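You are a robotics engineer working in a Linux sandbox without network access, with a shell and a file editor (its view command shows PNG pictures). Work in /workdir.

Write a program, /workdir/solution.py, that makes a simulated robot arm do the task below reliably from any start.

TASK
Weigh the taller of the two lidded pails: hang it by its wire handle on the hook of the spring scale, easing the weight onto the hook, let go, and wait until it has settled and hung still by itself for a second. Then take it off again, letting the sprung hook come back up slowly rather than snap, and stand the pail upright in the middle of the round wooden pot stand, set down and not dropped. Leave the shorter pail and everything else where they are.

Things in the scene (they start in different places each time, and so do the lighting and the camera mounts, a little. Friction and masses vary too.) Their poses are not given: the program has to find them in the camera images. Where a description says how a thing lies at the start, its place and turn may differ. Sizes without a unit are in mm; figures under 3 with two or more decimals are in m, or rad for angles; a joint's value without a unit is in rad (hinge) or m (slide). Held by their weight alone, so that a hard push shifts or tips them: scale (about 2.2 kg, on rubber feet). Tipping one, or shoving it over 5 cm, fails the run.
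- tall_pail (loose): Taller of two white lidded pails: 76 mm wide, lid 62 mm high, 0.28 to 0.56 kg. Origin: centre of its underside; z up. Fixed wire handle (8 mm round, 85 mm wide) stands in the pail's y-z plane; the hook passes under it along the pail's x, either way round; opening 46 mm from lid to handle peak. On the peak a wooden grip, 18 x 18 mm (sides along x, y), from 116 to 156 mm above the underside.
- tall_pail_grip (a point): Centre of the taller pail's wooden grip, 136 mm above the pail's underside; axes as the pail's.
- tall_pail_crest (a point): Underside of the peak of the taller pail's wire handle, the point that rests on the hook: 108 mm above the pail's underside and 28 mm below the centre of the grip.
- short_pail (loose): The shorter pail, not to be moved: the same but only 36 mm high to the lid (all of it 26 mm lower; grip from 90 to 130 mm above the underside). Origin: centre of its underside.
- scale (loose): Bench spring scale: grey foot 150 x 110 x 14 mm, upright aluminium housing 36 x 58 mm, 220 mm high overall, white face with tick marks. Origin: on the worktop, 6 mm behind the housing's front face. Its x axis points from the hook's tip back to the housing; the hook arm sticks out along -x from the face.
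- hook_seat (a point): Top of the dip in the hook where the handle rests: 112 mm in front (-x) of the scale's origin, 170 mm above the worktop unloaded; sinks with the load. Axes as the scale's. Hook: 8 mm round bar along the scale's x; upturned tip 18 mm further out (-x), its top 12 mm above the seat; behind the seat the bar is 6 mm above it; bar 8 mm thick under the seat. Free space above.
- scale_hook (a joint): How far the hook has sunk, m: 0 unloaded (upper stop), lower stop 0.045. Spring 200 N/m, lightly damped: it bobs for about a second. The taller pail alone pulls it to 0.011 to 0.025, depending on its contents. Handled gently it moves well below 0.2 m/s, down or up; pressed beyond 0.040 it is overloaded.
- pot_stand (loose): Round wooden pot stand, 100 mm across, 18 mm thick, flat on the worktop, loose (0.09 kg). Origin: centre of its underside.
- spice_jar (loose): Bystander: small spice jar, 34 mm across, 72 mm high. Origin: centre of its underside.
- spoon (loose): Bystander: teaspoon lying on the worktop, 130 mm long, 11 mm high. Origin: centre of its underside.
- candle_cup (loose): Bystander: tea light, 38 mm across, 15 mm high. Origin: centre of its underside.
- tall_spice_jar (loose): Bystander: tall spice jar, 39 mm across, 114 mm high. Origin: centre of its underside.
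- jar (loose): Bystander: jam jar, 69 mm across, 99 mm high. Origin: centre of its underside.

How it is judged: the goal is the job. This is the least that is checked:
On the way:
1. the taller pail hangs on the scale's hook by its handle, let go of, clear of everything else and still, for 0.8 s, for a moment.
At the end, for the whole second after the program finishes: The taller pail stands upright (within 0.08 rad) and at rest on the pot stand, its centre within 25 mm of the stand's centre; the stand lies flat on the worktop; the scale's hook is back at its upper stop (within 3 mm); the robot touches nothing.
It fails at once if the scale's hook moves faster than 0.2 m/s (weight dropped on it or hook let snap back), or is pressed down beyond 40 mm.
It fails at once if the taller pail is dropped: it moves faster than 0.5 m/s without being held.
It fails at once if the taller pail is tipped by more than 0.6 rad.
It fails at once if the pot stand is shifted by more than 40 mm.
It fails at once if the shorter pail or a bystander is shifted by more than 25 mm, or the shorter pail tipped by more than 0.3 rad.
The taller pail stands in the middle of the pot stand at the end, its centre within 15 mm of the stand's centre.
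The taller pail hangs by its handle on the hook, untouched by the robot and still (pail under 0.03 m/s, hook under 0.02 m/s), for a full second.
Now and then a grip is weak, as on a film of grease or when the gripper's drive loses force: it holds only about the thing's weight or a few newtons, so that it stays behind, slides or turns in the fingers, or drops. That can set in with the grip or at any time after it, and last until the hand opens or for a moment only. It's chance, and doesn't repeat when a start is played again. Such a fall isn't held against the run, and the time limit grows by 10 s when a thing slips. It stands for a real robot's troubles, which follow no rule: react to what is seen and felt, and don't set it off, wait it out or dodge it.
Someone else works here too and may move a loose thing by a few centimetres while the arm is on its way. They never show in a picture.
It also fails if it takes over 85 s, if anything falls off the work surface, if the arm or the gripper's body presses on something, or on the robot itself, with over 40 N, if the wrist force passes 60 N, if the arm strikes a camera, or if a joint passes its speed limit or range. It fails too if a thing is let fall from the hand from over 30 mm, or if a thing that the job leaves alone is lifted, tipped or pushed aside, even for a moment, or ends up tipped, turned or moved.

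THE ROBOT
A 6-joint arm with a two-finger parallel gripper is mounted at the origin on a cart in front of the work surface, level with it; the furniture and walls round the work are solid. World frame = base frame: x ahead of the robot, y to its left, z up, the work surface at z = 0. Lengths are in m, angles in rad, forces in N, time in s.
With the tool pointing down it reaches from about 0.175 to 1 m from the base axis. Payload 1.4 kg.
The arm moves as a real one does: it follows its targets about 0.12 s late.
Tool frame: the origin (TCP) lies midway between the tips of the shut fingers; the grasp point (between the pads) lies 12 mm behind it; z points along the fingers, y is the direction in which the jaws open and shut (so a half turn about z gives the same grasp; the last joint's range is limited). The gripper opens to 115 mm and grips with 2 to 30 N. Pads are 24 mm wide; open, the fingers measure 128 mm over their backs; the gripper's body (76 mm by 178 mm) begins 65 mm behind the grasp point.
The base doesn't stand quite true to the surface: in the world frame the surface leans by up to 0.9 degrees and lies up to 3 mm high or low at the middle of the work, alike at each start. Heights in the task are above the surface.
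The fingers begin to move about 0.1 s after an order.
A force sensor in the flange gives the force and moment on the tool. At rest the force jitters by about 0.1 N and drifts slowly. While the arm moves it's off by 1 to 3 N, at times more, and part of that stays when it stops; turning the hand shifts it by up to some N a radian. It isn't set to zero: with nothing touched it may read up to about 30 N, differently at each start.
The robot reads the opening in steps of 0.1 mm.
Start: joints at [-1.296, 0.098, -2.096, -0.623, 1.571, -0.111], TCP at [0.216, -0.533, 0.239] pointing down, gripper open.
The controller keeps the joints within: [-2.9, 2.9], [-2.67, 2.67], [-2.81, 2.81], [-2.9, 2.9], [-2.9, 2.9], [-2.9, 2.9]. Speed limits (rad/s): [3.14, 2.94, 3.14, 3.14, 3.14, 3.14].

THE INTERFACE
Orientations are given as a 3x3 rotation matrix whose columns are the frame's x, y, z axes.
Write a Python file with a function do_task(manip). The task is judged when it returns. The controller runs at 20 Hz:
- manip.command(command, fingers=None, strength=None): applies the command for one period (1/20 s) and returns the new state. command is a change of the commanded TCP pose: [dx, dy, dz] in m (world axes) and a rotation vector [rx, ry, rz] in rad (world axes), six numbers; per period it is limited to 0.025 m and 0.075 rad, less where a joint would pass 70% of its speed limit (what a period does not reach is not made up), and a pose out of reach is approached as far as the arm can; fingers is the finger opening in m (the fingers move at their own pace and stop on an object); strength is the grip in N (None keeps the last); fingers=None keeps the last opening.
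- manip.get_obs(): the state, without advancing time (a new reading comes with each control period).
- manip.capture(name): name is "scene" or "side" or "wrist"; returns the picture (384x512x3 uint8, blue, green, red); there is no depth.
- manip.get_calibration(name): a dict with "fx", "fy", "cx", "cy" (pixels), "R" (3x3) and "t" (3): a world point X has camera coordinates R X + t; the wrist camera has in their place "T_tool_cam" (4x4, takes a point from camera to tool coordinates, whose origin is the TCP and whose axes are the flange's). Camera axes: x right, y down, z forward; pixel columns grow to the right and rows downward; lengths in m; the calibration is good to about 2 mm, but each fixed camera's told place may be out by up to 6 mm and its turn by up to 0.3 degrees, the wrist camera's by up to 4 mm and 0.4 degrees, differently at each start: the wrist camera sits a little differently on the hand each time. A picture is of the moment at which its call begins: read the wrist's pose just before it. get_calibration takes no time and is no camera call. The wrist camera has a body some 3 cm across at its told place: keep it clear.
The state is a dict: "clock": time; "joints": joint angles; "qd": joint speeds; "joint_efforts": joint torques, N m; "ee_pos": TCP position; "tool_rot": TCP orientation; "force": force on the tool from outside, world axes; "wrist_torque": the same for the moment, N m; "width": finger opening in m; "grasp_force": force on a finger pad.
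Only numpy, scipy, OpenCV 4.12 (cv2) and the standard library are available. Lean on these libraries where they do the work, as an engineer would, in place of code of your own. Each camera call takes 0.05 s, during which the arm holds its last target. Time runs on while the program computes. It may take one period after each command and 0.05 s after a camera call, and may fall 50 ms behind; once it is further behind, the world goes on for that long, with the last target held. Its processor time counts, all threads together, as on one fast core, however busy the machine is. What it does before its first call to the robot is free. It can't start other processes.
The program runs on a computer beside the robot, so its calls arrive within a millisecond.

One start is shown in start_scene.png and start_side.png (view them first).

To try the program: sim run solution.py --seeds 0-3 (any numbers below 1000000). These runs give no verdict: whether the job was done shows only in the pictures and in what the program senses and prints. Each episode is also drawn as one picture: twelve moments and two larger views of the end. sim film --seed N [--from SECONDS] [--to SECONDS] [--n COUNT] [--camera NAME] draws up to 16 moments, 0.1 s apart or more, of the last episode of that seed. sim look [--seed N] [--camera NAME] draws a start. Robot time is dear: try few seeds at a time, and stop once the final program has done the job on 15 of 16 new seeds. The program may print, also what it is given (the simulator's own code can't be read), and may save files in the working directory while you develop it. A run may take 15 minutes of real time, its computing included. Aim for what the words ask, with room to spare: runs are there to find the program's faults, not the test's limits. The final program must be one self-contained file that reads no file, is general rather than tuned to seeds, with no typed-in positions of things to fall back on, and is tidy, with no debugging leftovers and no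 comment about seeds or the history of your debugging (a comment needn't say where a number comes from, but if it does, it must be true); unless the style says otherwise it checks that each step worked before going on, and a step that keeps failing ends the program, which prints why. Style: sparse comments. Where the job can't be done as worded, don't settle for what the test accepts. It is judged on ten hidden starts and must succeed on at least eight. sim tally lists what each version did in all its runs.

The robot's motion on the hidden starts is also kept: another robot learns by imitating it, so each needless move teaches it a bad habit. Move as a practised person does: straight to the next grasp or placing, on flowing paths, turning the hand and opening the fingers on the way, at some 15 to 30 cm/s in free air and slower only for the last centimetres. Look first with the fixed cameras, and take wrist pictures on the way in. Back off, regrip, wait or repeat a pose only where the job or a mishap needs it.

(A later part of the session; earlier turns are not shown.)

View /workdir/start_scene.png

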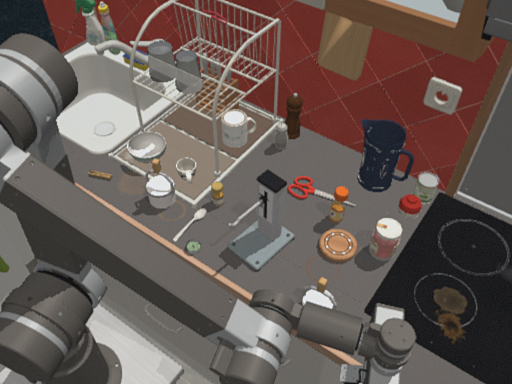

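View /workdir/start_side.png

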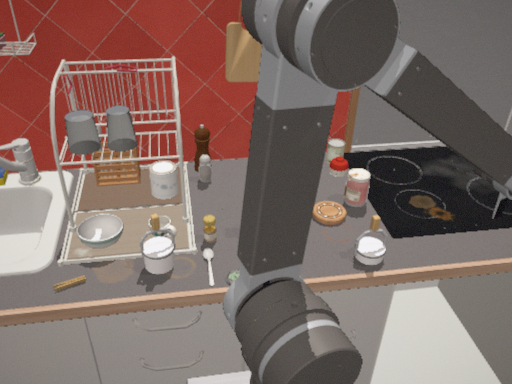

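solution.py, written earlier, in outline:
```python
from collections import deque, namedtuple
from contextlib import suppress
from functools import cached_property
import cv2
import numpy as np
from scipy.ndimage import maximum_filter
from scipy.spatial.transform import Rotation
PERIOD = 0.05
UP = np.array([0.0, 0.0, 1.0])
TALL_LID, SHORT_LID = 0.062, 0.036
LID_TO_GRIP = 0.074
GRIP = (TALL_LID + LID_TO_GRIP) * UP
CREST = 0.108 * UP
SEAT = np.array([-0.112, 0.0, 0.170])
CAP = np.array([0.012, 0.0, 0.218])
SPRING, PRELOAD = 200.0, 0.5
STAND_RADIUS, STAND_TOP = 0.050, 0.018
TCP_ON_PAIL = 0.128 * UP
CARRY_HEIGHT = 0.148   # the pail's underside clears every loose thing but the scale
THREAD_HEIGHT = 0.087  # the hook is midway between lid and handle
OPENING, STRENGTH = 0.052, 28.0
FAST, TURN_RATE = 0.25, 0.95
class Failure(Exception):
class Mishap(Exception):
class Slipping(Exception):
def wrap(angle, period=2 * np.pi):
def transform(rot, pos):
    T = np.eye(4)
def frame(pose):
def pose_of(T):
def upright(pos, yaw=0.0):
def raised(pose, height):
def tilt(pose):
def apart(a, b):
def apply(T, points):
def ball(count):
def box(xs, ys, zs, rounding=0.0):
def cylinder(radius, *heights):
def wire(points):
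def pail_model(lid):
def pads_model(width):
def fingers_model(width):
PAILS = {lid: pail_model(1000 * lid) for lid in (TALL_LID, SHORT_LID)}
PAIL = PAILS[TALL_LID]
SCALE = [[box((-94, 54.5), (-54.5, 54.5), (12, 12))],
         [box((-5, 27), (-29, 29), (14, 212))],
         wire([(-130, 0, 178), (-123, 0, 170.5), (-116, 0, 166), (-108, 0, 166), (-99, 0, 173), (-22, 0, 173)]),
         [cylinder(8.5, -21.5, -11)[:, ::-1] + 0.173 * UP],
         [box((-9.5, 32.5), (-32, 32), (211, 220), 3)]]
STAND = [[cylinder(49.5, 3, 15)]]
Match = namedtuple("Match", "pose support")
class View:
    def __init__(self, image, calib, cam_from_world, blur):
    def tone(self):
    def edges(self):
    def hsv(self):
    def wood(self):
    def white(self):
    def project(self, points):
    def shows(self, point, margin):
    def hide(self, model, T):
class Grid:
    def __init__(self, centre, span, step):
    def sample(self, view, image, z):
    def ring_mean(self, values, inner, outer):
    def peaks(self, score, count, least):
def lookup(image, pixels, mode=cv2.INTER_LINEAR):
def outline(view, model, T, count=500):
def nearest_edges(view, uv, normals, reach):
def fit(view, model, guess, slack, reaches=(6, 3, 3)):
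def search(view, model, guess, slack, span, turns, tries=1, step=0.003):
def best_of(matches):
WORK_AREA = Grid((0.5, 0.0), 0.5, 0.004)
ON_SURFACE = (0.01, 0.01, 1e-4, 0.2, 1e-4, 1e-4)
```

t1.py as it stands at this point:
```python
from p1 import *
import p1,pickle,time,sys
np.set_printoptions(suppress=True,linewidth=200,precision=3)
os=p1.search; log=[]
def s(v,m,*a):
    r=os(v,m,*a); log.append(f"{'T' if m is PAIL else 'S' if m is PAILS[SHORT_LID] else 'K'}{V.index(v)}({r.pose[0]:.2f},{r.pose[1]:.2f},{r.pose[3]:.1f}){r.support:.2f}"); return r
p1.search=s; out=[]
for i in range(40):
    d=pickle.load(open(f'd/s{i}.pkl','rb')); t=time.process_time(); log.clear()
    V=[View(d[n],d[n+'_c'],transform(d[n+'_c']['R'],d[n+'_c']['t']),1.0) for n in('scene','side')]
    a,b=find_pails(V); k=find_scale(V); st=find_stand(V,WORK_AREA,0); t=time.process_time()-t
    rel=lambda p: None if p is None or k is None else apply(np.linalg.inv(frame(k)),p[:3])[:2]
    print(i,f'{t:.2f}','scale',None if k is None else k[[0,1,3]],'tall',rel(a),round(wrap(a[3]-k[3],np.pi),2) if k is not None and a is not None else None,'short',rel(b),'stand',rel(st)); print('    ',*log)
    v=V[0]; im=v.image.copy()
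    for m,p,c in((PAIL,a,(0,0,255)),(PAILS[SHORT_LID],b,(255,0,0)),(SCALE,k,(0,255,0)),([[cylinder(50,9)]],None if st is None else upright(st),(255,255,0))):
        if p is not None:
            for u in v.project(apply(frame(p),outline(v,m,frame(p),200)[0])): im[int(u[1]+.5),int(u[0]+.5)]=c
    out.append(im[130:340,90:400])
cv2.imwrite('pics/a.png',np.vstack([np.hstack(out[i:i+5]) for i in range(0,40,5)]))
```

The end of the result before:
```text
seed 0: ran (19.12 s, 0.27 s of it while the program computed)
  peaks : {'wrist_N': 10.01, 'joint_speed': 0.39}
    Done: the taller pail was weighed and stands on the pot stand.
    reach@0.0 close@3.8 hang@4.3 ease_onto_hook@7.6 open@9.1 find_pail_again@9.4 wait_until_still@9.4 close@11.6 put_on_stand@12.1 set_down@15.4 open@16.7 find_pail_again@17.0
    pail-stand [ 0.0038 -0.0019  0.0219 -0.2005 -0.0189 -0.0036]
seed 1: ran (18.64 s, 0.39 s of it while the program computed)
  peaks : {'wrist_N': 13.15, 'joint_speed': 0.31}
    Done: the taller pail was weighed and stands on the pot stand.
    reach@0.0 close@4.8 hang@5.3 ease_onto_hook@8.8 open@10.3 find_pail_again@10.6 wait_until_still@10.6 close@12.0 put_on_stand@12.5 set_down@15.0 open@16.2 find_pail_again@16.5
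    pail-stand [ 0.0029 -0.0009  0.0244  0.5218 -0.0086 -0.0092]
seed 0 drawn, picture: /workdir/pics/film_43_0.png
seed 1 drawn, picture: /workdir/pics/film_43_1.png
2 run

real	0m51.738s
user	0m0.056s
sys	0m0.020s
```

View /workdir/pics/film_43_0.png

```bash
cd /workdir; cat > an.py <<'E'
from solution import *
import pickle,sys
np.set_printoptions(suppress=True,linewidth=200,precision=4)
log,shots,ev,marks,C=pickle.load(open(f'd/r{sys.argv[1]}.pkl','rb'))
t0,t1=float(sys.argv[2]),float(sys.argv[3]); mode=sys.argv[4]
if 'l' in mode:
  for o in log:
    if t0<=o['clock']<=t1: print(f"{o['clock']:.2f}",o['ee_pos'],o['force'].round(2),f"w{o['width']:.4f} g{o['grasp_force']:.1f}")
idx=[i for i,s in enumerate(shots) if s[0]=='wrist' and t0<=s[1]['clock']<=t1]; out=[]
for i in idx:
    E={}
    for e in ev:
        if e[0]==i and (e[1] not in E or e[3]>E[e[1]][3]): E[e[1]]=e
    if 'e' in mode: print(f"{shots[i][1]['clock']:.2f}",*[f"{k}x{sum(x[0]==i and x[1]==k for x in ev)} {(e[2][:3]*1000).round(1)} {e[2][3:].round(3)} {e[3]:.2f}" for k,e in E.items()])
    im=shots[i][2].copy()
    for k,e in E.items():
        if k=='other': continue
        v=View(im,C['wrist'],e[4],2); M=globals()[k]
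        for u in v.project(apply(frame(e[2]),outline(v,M,frame(e[2]))[0])): im[int(u[1]+.5),int(u[0]+.5)]=(0,0,255)
    cv2.putText(im,f"{shots[i][1]['clock']:.2f}",(5,20),0,.7,(0,255,255),2); out.append(im)
if 'p' in mode:
    out=[out[int(round(k))] for k in np.linspace(0,len(out)-1,12)]
    cv2.imwrite('pics/a.png',np.vstack([np.hstack(out[i:i+3]) for i in range(0,12,3)]))
E
python3 an.py 0 0 20 ep; python3 an.py 0 3.5 5.2 l;echo;  python3 an.py 0 7.4 10 l; echo; python3 an.py 0 15.4 17.2 l
```

View /workdir/pics/a.png

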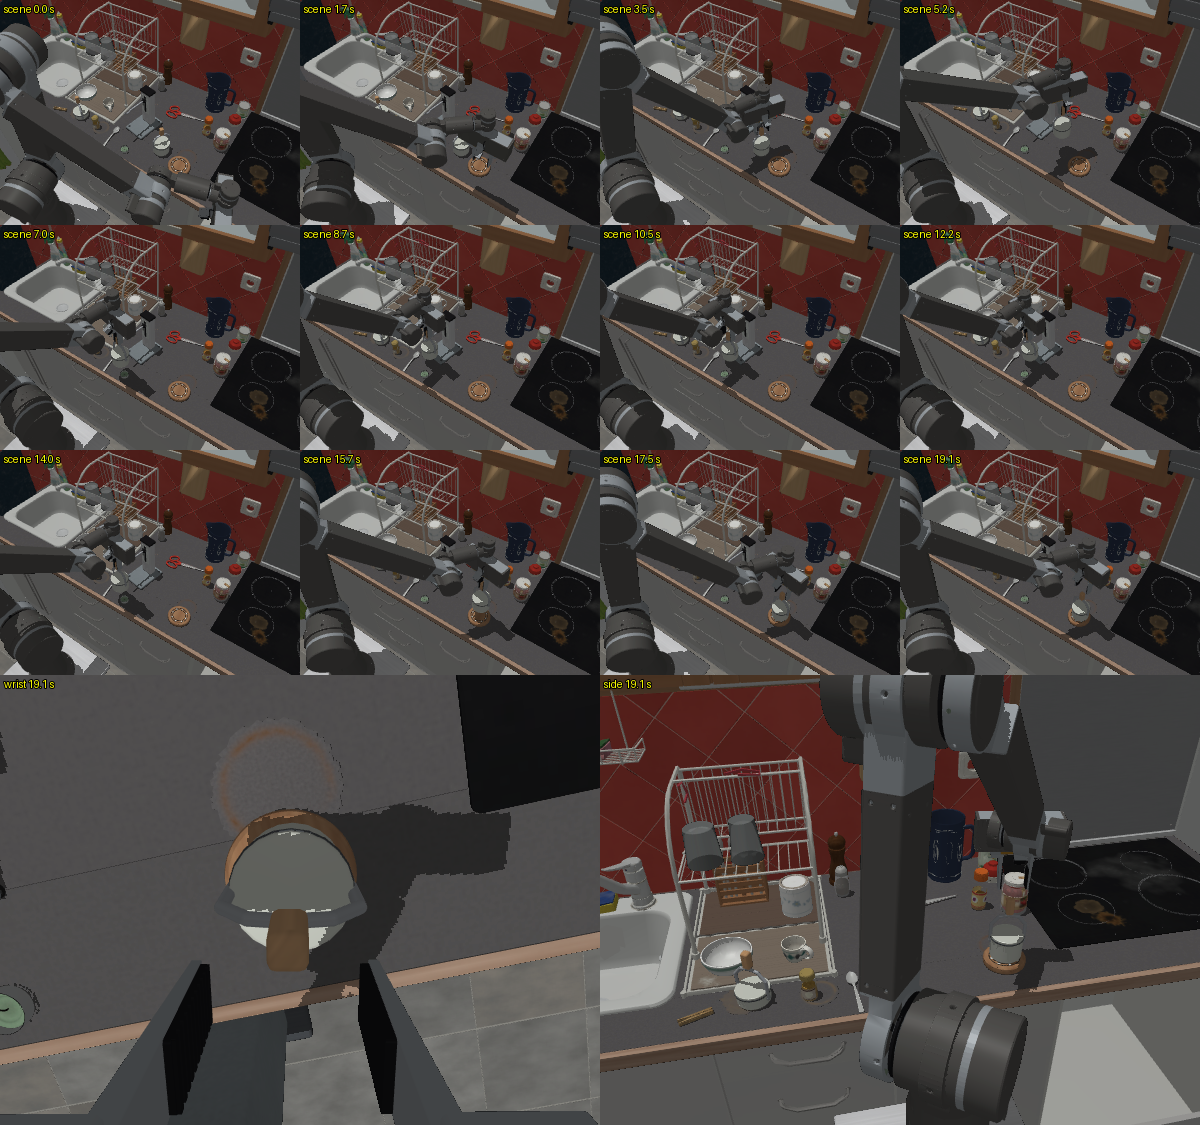

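```text
0.10 otherx1 [-1.5 -0.8 -1.8] [-0.003 -0.004  0.006] 0.89
1.92
2.17 PAILx1 [ 517.9 -161.1   -5.3] [ 1.038  0.    -0.004] 0.77
2.42 PAILx1 [ 518.5 -161.7   -6.4] [ 1.03  -0.001 -0.008] 0.87
2.67 PAILx1 [ 518.8 -162.2   -6.1] [ 1.041 -0.001 -0.011] 0.85
2.92 PAILx1 [ 519.1 -162.3   -5.3] [ 1.031 -0.003 -0.011] 0.81
3.17 PAILx1 [ 519.2 -162.1   -5.2] [ 1.044 -0.004 -0.012] 0.82
3.42 PAILx1 [ 519.1 -162.2   -5.2] [ 1.038 -0.005 -0.013] 0.81
3.67 PAILx1 [ 519.1 -162.1   -5.1] [ 1.036 -0.006 -0.013] 0.80
4.37 PAILx1 [ 519.  -162.2   -5.1] [ 1.037 -0.006 -0.011] 0.82
4.62 PAILx1 [ 516.  -160.6   -2.6] [ 1.038 -0.006  0.001] 0.81
4.87 PAILx1 [ 516.2 -160.5   35.1] [ 1.039 -0.008 -0.004] 0.81
5.12 PAILx1 [ 518.6 -161.9   99.7] [ 1.036 -0.007 -0.009] 0.82
5.37 PAILx1 [ 515.2 -158.1  147.9] [ 0.98  -0.004 -0.016] 0.80
5.62 PAILx1 [ 493.3 -139.2  149.5] [ 0.744 -0.008 -0.008] 0.84
5.87 PAILx1 [ 471.3 -119.9  149.7] [ 0.501 -0.008 -0.008] 0.78 SCALEx1 [616.4 -15.2   1.6] [-0.181 -0.002  0.001] 0.80
6.12 PAILx1 [ 449.3 -100.3  149.2] [ 0.27  -0.01  -0.007] 0.84 SCALEx1 [616.5 -15.2  -2.8] [-0.19  -0.001  0.001] 0.76
6.37 PAILx1 [428.6 -81.5 149.4] [ 0.032 -0.014 -0.005] 0.81 SCALEx1 [616.7 -15.   -4.3] [-0.191 -0.001  0.   ] 0.76
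6.62 PAILx1 [414.5 -60.7 142.6] [-0.156 -0.017 -0.006] 0.82 SCALEx1 [616.8 -15.1  -4.5] [-0.194 -0.001  0.   ] 0.80
6.87 PAILx1 [418.5 -32.1 114.4] [-0.193 -0.018 -0.01 ] 0.82 SCALEx1 [617.1 -15.1  -7.6] [-0.198 -0.    -0.001] 0.76
7.12 PAILx1 [428.3  -4.3  86.6] [-0.192 -0.008 -0.01 ] 0.82 SCALEx1 [617.1 -15.   -8.5] [-0.195 -0.001 -0.001] 0.76
7.37 PAILx1 [456.8  11.1  81.7] [-0.191 -0.008 -0.003] 0.72 SCALEx1 [617.3 -15.1  -8.8] [-0.191 -0.    -0.   ] 0.86
7.67 PAILx1 [488.2   9.9  80.8] [-0.191 -0.005 -0.004] 0.70
7.92 PAILx1 [506.8   5.5  76.3] [-0.182 -0.004 -0.007] 0.72
8.17 PAILx1 [507.8   5.1  61.3] [-0.18  -0.005 -0.005] 0.73
8.42 PAILx1 [508.4   5.1  52.3] [-0.185 -0.008 -0.004] 0.75
8.67 PAILx1 [508.3   5.   45.1] [-0.183 -0.006 -0.005] 0.75
8.92 PAILx1 [508.3   5.   38.1] [-0.185 -0.007 -0.005] 0.76
9.42 PAILx1 [509.5   2.8  29.5] [-0.203 -0.024 -0.02 ] 0.84
9.52 PAILx1 [510.1   3.5  32.5] [-0.206 -0.029 -0.013] 0.81
9.62 PAILx1 [509.7   4.7  32.6] [-0.203 -0.024 -0.003] 0.81
9.72 PAILx1 [509.    5.2  30.9] [-0.2   -0.016 -0.   ] 0.82
9.82 PAILx1 [508.6   4.4  31.6] [-0.201 -0.014 -0.008] 0.82
9.92 PAILx1 [509.    3.2  32.2] [-0.202 -0.02  -0.017] 0.80
10.02 PAILx1 [509.5   3.   31.6] [-0.205 -0.025 -0.019] 0.81
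10.12 PAILx1 [509.7   3.9  31.5] [-0.204 -0.024 -0.01 ] 0.82
10.22 PAILx1 [509.4   5.   31.9] [-0.2   -0.02  -0.001] 0.81
10.32 PAILx1 [509.    5.   31.9] [-0.198 -0.016 -0.002] 0.81
10.42 PAILx1 [509.    4.   31.7] [-0.202 -0.018 -0.011] 0.81
10.52 PAILx1 [509.1   3.1  31.7] [-0.203 -0.021 -0.018] 0.82
10.62 PAILx1 [509.3   3.3  31.8] [-0.204 -0.022 -0.016] 0.82
10.72 PAILx1 [509.3   4.3  31.6] [-0.203 -0.02  -0.008] 0.82
10.82 PAILx1 [509.4   4.9  31.8] [-0.201 -0.019 -0.002] 0.82
10.92 PAILx1 [509.3   4.6  31.8] [-0.201 -0.019 -0.005] 0.81
11.02 PAILx1 [509.2   3.7  31.8] [-0.2   -0.02  -0.013] 0.81
11.12 PAILx1 [509.1   3.2  31.6] [-0.202 -0.021 -0.017] 0.82
12.17 PAILx1 [509.4   4.5  32.4] [-0.194 -0.022 -0.005] 0.76
12.42 PAILx1 [509.3   4.7  34. ] [-0.196 -0.023 -0.003] 0.75
12.67 PAILx1 [509.1   4.8  43.4] [-0.189 -0.021 -0.003] 0.74
12.92 PAILx1 [509.5   4.8  53.4] [-0.185 -0.022 -0.003] 0.72
13.17 PAILx1 [509.1   4.9  66.9] [-0.181 -0.018 -0.003] 0.71
13.42 PAILx1 [501.9   6.5  81. ] [-0.184 -0.022 -0.006] 0.68
13.67 PAILx1 [471.1  11.6  79.2] [-0.182 -0.023 -0.002] 0.70
13.92 PAILx1 [438.6   2.   79.9] [-0.184 -0.024  0.001] 0.77
14.17 PAILx1 [418.4 -26.1 100.8] [-0.186 -0.021 -0.005] 0.80
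14.42 PAILx1 [416.4 -63.9 134. ] [-0.187 -0.029 -0.005] 0.80 STANDx2 [ 488.9 -282.2   -8.8] [ 0.038 -0.     0.   ] 0.75
14.67 PAILx1 [ 430.3 -118.3  140.7] [-0.19  -0.031 -0.005] 0.79 STANDx1 [ 488.1 -278.9   -8.9] [-0.022 -0.     0.   ] 0.73
14.92 PAILx1 [ 451.9 -176.4  139.2] [-0.192 -0.028 -0.005] 0.78 STANDx1 [ 486.8 -277.9   -8.8] [-0.012  0.    -0.   ] 0.87
15.17 PAILx1 [ 473.6 -234.4  139.9] [-0.189 -0.024 -0.004] 0.74 STANDx1 [ 486.  -277.4   -8.8] [-0.  0. -0.] 0.92
15.47 PAILx1 [ 490.4 -278.3  119.4] [-0.191 -0.03  -0.007] 0.73 STANDx1 [ 486.2 -277.5   -8.8] [ 0.007  0.    -0.   ] 0.92
15.72 PAILx1 [ 488.4 -277.7   77.9] [-0.195 -0.024 -0.005] 0.70 STANDx1 [ 486.  -277.3   -8.8] [-0.031  0.     0.   ] 0.90
17.02 PAILx1 [ 489.8 -279.2   13. ] [-0.2   -0.019 -0.004] 0.77
3.52 [ 0.5175 -0.1618  0.1332] [ -1.86   0.72 -15.28] w0.0520 g0.0
3.57 [ 0.5171 -0.1617  0.1293] [ -2.3   -0.7  -14.71] w0.0520 g0.0
3.62 [ 0.5171 -0.1618  0.1266] [ -2.35  -0.47 -15.59] w0.0520 g0.0
3.67 [ 0.5171 -0.1618  0.1245] [ -2.15  -0.15 -14.98] w0.0520 g0.0
3.77 [ 0.5172 -0.1619  0.1229] [ -2.09   0.07 -14.87] w0.0520 g0.0
3.82 [ 0.5174 -0.162   0.1231] [ -1.54   0.06 -14.46] w0.0520 g0.0
3.87 [ 0.5174 -0.1621  0.1231] [ -2.05  -0.15 -14.72] w0.0520 g0.0
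3.92 [ 0.5174 -0.1621  0.1231] [ -2.13   0.06 -14.99] w0.0520 g0.0
3.97 [ 0.5174 -0.1621  0.1232] [ -2.28  -0.01 -14.79] w0.0485 g0.0
4.02 [ 0.5175 -0.1621  0.1233] [ -2.56   0.38 -14.55] w0.0421 g0.0
4.07 [ 0.5175 -0.1621  0.1234] [ -2.27   0.38 -14.08] w0.0347 g0.0
4.12 [ 0.5174 -0.1621  0.1235] [ -2.14   0.03 -14.55] w0.0270 g0.0
4.17 [ 0.5174 -0.1621  0.1235] [ -2.44   0.18 -14.47] w0.0192 g0.2
4.22 [ 0.5174 -0.1621  0.1236] [ -1.52   0.24 -14.98] w0.0179 g28.0
4.27 [ 0.5174 -0.1621  0.1236] [ -1.57   0.04 -15.49] w0.0179 g28.0
4.32 [ 0.5174 -0.1621  0.1236] [ -1.51   0.23 -15.58] w0.0179 g28.0
4.37 [ 0.5174 -0.1621  0.1236] [ -1.46   0.08 -15.66] w0.0179 g28.0
4.47 [ 0.5172 -0.1621  0.1236] [ -1.39   0.07 -17.81] w0.0179 g27.9
4.52 [ 0.5168 -0.1619  0.1237] [ -1.57  -0.14 -19.42] w0.0179 g27.9
4.57 [ 0.516  -0.1615  0.1242] [ -1.58   0.17 -20.69] w0.0179 g27.9
4.62 [ 0.5154 -0.1613  0.126 ] [ -2.44  -0.28 -21.11] w0.0179 g27.9
4.72 [ 0.5149 -0.1611  0.136 ] [ -2.37  -0.35 -20.19] w0.0179 g27.9
4.77 [ 0.5152 -0.1612  0.1432] [ -2.58  -1.44 -21.  ] w0.0179 g27.9
4.82 [ 0.5149 -0.1611  0.1522] [ -2.    -0.21 -21.99] w0.0179 g27.9
4.87 [ 0.5151 -0.1611  0.1636] [ -1.75  -0.79 -20.99] w0.0179 g27.9
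4.97 [ 0.5169 -0.1619  0.1916] [ -1.58  -0.23 -18.14] w0.0179 g27.9
5.02 [ 0.518  -0.1625  0.2043] [ -0.29  -1.11 -19.77] w0.0179 g27.9
5.07 [ 0.5174 -0.1624  0.2159] [ -1.86  -0.92 -22.1 ] w0.0179 g27.9
5.12 [ 0.517  -0.1622  0.2281] [ -3.36  -0.03 -21.2 ] w0.0179 g27.9

7.47 [0.4679 0.0131 0.2098] [ -0.39   7.55 -19.89] w0.0179 g27.9
7.52 [0.4724 0.0128 0.2094] [ -0.92   7.6  -19.66] w0.0179 g27.9
7.57 [0.477  0.0123 0.209 ] [ -1.15   7.47 -20.2 ] w0.0179 g27.9
7.62 [0.4821 0.0116 0.2088] [ -1.12   7.37 -20.23] w0.0179 g27.9
7.67 [0.4873 0.0107 0.2087] [ -1.78   7.67 -20.56] w0.0179 g27.9
7.77 [0.4977 0.0085 0.2081] [ -0.33   7.35 -19.5 ] w0.0179 g27.9
7.82 [0.5012 0.0077 0.2074] [ -0.58   7.27 -19.48] w0.0179 g27.9
7.87 [0.5039 0.007  0.206 ] [ -0.32   7.02 -18.62] w0.0179 g27.9
7.92 [0.5059 0.0065 0.2041] [ -0.65   8.33 -18.68] w0.0179 g27.9
8.02 [0.5075 0.006  0.1982] [ -0.78   6.42 -19.44] w0.0179 g27.9
8.07 [0.5073 0.006  0.1952] [ -1.28   7.65 -19.39] w0.0179 g27.9
8.12 [0.5073 0.0061 0.1924] [ -1.09   7.26 -19.06] w0.0179 g27.9
8.17 [0.5071 0.0061 0.1895] [ -1.6    6.88 -19.3 ] w0.0179 g27.9
8.27 [0.5067 0.0061 0.1846] [ -1.2    6.97 -19.66] w0.0179 g27.9
8.32 [0.5068 0.0061 0.1832] [ -1.71   6.75 -18.28] w0.0179 g27.9
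8.37 [0.5073 0.006  0.1822] [ -1.8    5.98 -18.1 ] w0.0179 g27.9
8.42 [0.5076 0.006  0.1811] [ -2.79   6.91 -17.44] w0.0179 g27.9
8.52 [0.5075 0.006  0.1779] [ -1.9    7.15 -17.66] w0.0179 g27.9
8.57 [0.5075 0.006  0.1766] [ -1.82   7.08 -17.37] w0.0179 g27.9
8.62 [0.5076 0.006  0.1751] [ -2.67   5.98 -17.24] w0.0179 g27.9
8.67 [0.5076 0.006  0.1736] [ -2.96   6.4  -17.06] w0.0179 g27.9
8.77 [0.5076 0.006  0.1703] [ -1.15   6.79 -16.64] w0.0179 g27.9
8.82 [0.5076 0.006  0.169 ] [ -2.67   7.28 -16.43] w0.0179 g27.9
8.87 [0.5076 0.006  0.1678] [ -2.95   7.05 -15.91] w0.0179 g27.9
8.92 [0.5076 0.006  0.1667] [ -2.63   6.75 -15.17] w0.0179 g27.9
9.02 [0.5076 0.006  0.1654] [ -2.5    6.39 -14.98] w0.0179 g27.9
9.07 [0.5076 0.006  0.1652] [ -2.93   6.09 -15.19] w0.0179 g27.9
9.12 [0.5076 0.006  0.1651] [ -3.1    6.07 -15.12] w0.0179 g27.9
9.17 [0.5076 0.006  0.165 ] [ -2.97   6.33 -14.91] w0.0179 g27.9
9.22 [0.5076 0.006  0.1648] [ -3.03   5.96 -14.79] w0.0179 g27.9
9.27 [0.5079 0.006  0.1649] [ -1.     6.71 -13.58] w0.0213 g0.0
9.32 [0.508  0.006  0.1648] [ -1.26   6.64 -13.88] w0.0277 g0.0
9.37 [0.508  0.006  0.1646] [ -0.85   6.73 -14.09] w0.0350 g0.0
9.42 [0.5079 0.006  0.1645] [ -1.2    6.71 -14.15] w0.0428 g0.0
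9.52 [0.5079 0.006  0.1644] [ -1.21   6.55 -14.28] w0.0509 g0.0
9.62 [0.5077 0.006  0.1642] [ -1.04   6.56 -14.03] w0.0518 g0.0
9.72 [0.5076 0.006  0.1641] [ -1.34   6.36 -14.16] w0.0520 g0.0
9.82 [0.5076 0.006  0.1641] [ -1.12   6.45 -14.18] w0.0520 g0.0
9.92 [0.5075 0.006  0.164 ] [ -1.18   6.42 -13.96] w0.0520 g0.0

15.42 [ 0.4863 -0.2744  0.2543] [ -1.27   5.67 -17.72] w0.0178 g28.0
15.47 [ 0.487  -0.2767  0.2469] [ -1.13   6.43 -18.87] w0.0178 g28.0
15.57 [ 0.4864 -0.2771  0.2284] [  0.1    6.13 -20.09] w0.0178 g28.0
15.62 [ 0.4854 -0.2764  0.22  ] [  0.73   7.25 -18.97] w0.0178 g28.0
15.67 [ 0.4855 -0.2764  0.2126] [  0.44   7.01 -20.15] w0.0178 g28.0
15.72 [ 0.4856 -0.2765  0.2052] [ -0.19   7.33 -18.33] w0.0178 g28.0
15.82 [ 0.4854 -0.2763  0.1897] [ -0.88   6.95 -20.03] w0.0178 g28.0
15.87 [ 0.4851 -0.2761  0.1832] [ -0.97   8.37 -20.04] w0.0178 g28.0
15.92 [ 0.4857 -0.2765  0.1772] [  0.07   7.62 -20.03] w0.0178 g28.0
15.97 [ 0.486  -0.2768  0.1707] [ -0.4    7.46 -19.79] w0.0178 g28.0
16.02 [ 0.4858 -0.2766  0.1642] [ -1.29   6.41 -19.69] w0.0178 g28.0
16.07 [ 0.4855 -0.2764  0.1582] [ -0.4    6.64 -19.95] w0.0178 g28.0
16.12 [ 0.4853 -0.2763  0.1535] [ -0.77   7.11 -19.78] w0.0178 g28.0
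16.17 [ 0.4853 -0.2763  0.1502] [ -1.06   6.79 -20.31] w0.0178 g28.0
16.22 [ 0.4856 -0.2764  0.1483] [ -0.98   6.84 -19.8 ] w0.0178 g28.0
16.27 [ 0.4859 -0.2768  0.1475] [ -0.95   6.58 -19.16] w0.0178 g28.0
16.32 [ 0.4863 -0.2771  0.1472] [ -1.33   7.09 -19.13] w0.0178 g28.0
16.37 [ 0.4866 -0.2775  0.1469] [ -1.49   6.47 -18.85] w0.0178 g28.0
16.42 [ 0.4868 -0.2776  0.1463] [ -1.54   6.43 -19.1 ] w0.0178 g28.0
16.47 [ 0.4867 -0.2777  0.1454] [ -1.2    6.91 -19.12] w0.0178 g28.0
16.52 [ 0.4865 -0.2776  0.1442] [ -0.89   7.49 -19.18] w0.0178 g28.0
16.57 [ 0.4864 -0.2776  0.143 ] [ -0.72   7.43 -19.46] w0.0178 g28.0
16.62 [ 0.4862 -0.2775  0.1417] [ -1.03   6.97 -19.66] w0.0178 g28.0
16.67 [ 0.4862 -0.2775  0.1406] [ -1.16   7.57 -19.37] w0.0178 g28.0
16.72 [ 0.4868 -0.2777  0.1403] [-3.85 11.34 -7.16] w0.0178 g28.0
16.77 [ 0.4874 -0.2782  0.1402] [-4.89  9.98 -4.53] w0.0178 g28.0
16.82 [ 0.4875 -0.2783  0.1402] [ -2.54   9.01 -10.49] w0.0178 g28.0
16.87 [ 0.4874 -0.2783  0.1404] [ -0.82   7.29 -14.82] w0.0213 g0.0
16.92 [ 0.4873 -0.2783  0.1405] [ -0.89   7.   -14.89] w0.0277 g0.0
16.97 [ 0.4872 -0.2782  0.1407] [ -1.15   6.67 -15.01] w0.0350 g0.0
17.02 [ 0.4872 -0.2782  0.1408] [ -0.81   6.93 -14.79] w0.0428 g0.0
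17.12 [ 0.4871 -0.2781  0.1408] [ -0.78   6.96 -14.49] w0.0509 g0.0
17.17 [ 0.4871 -0.2781  0.1408] [ -0.93   6.83 -14.49] w0.0516 g0.0
```

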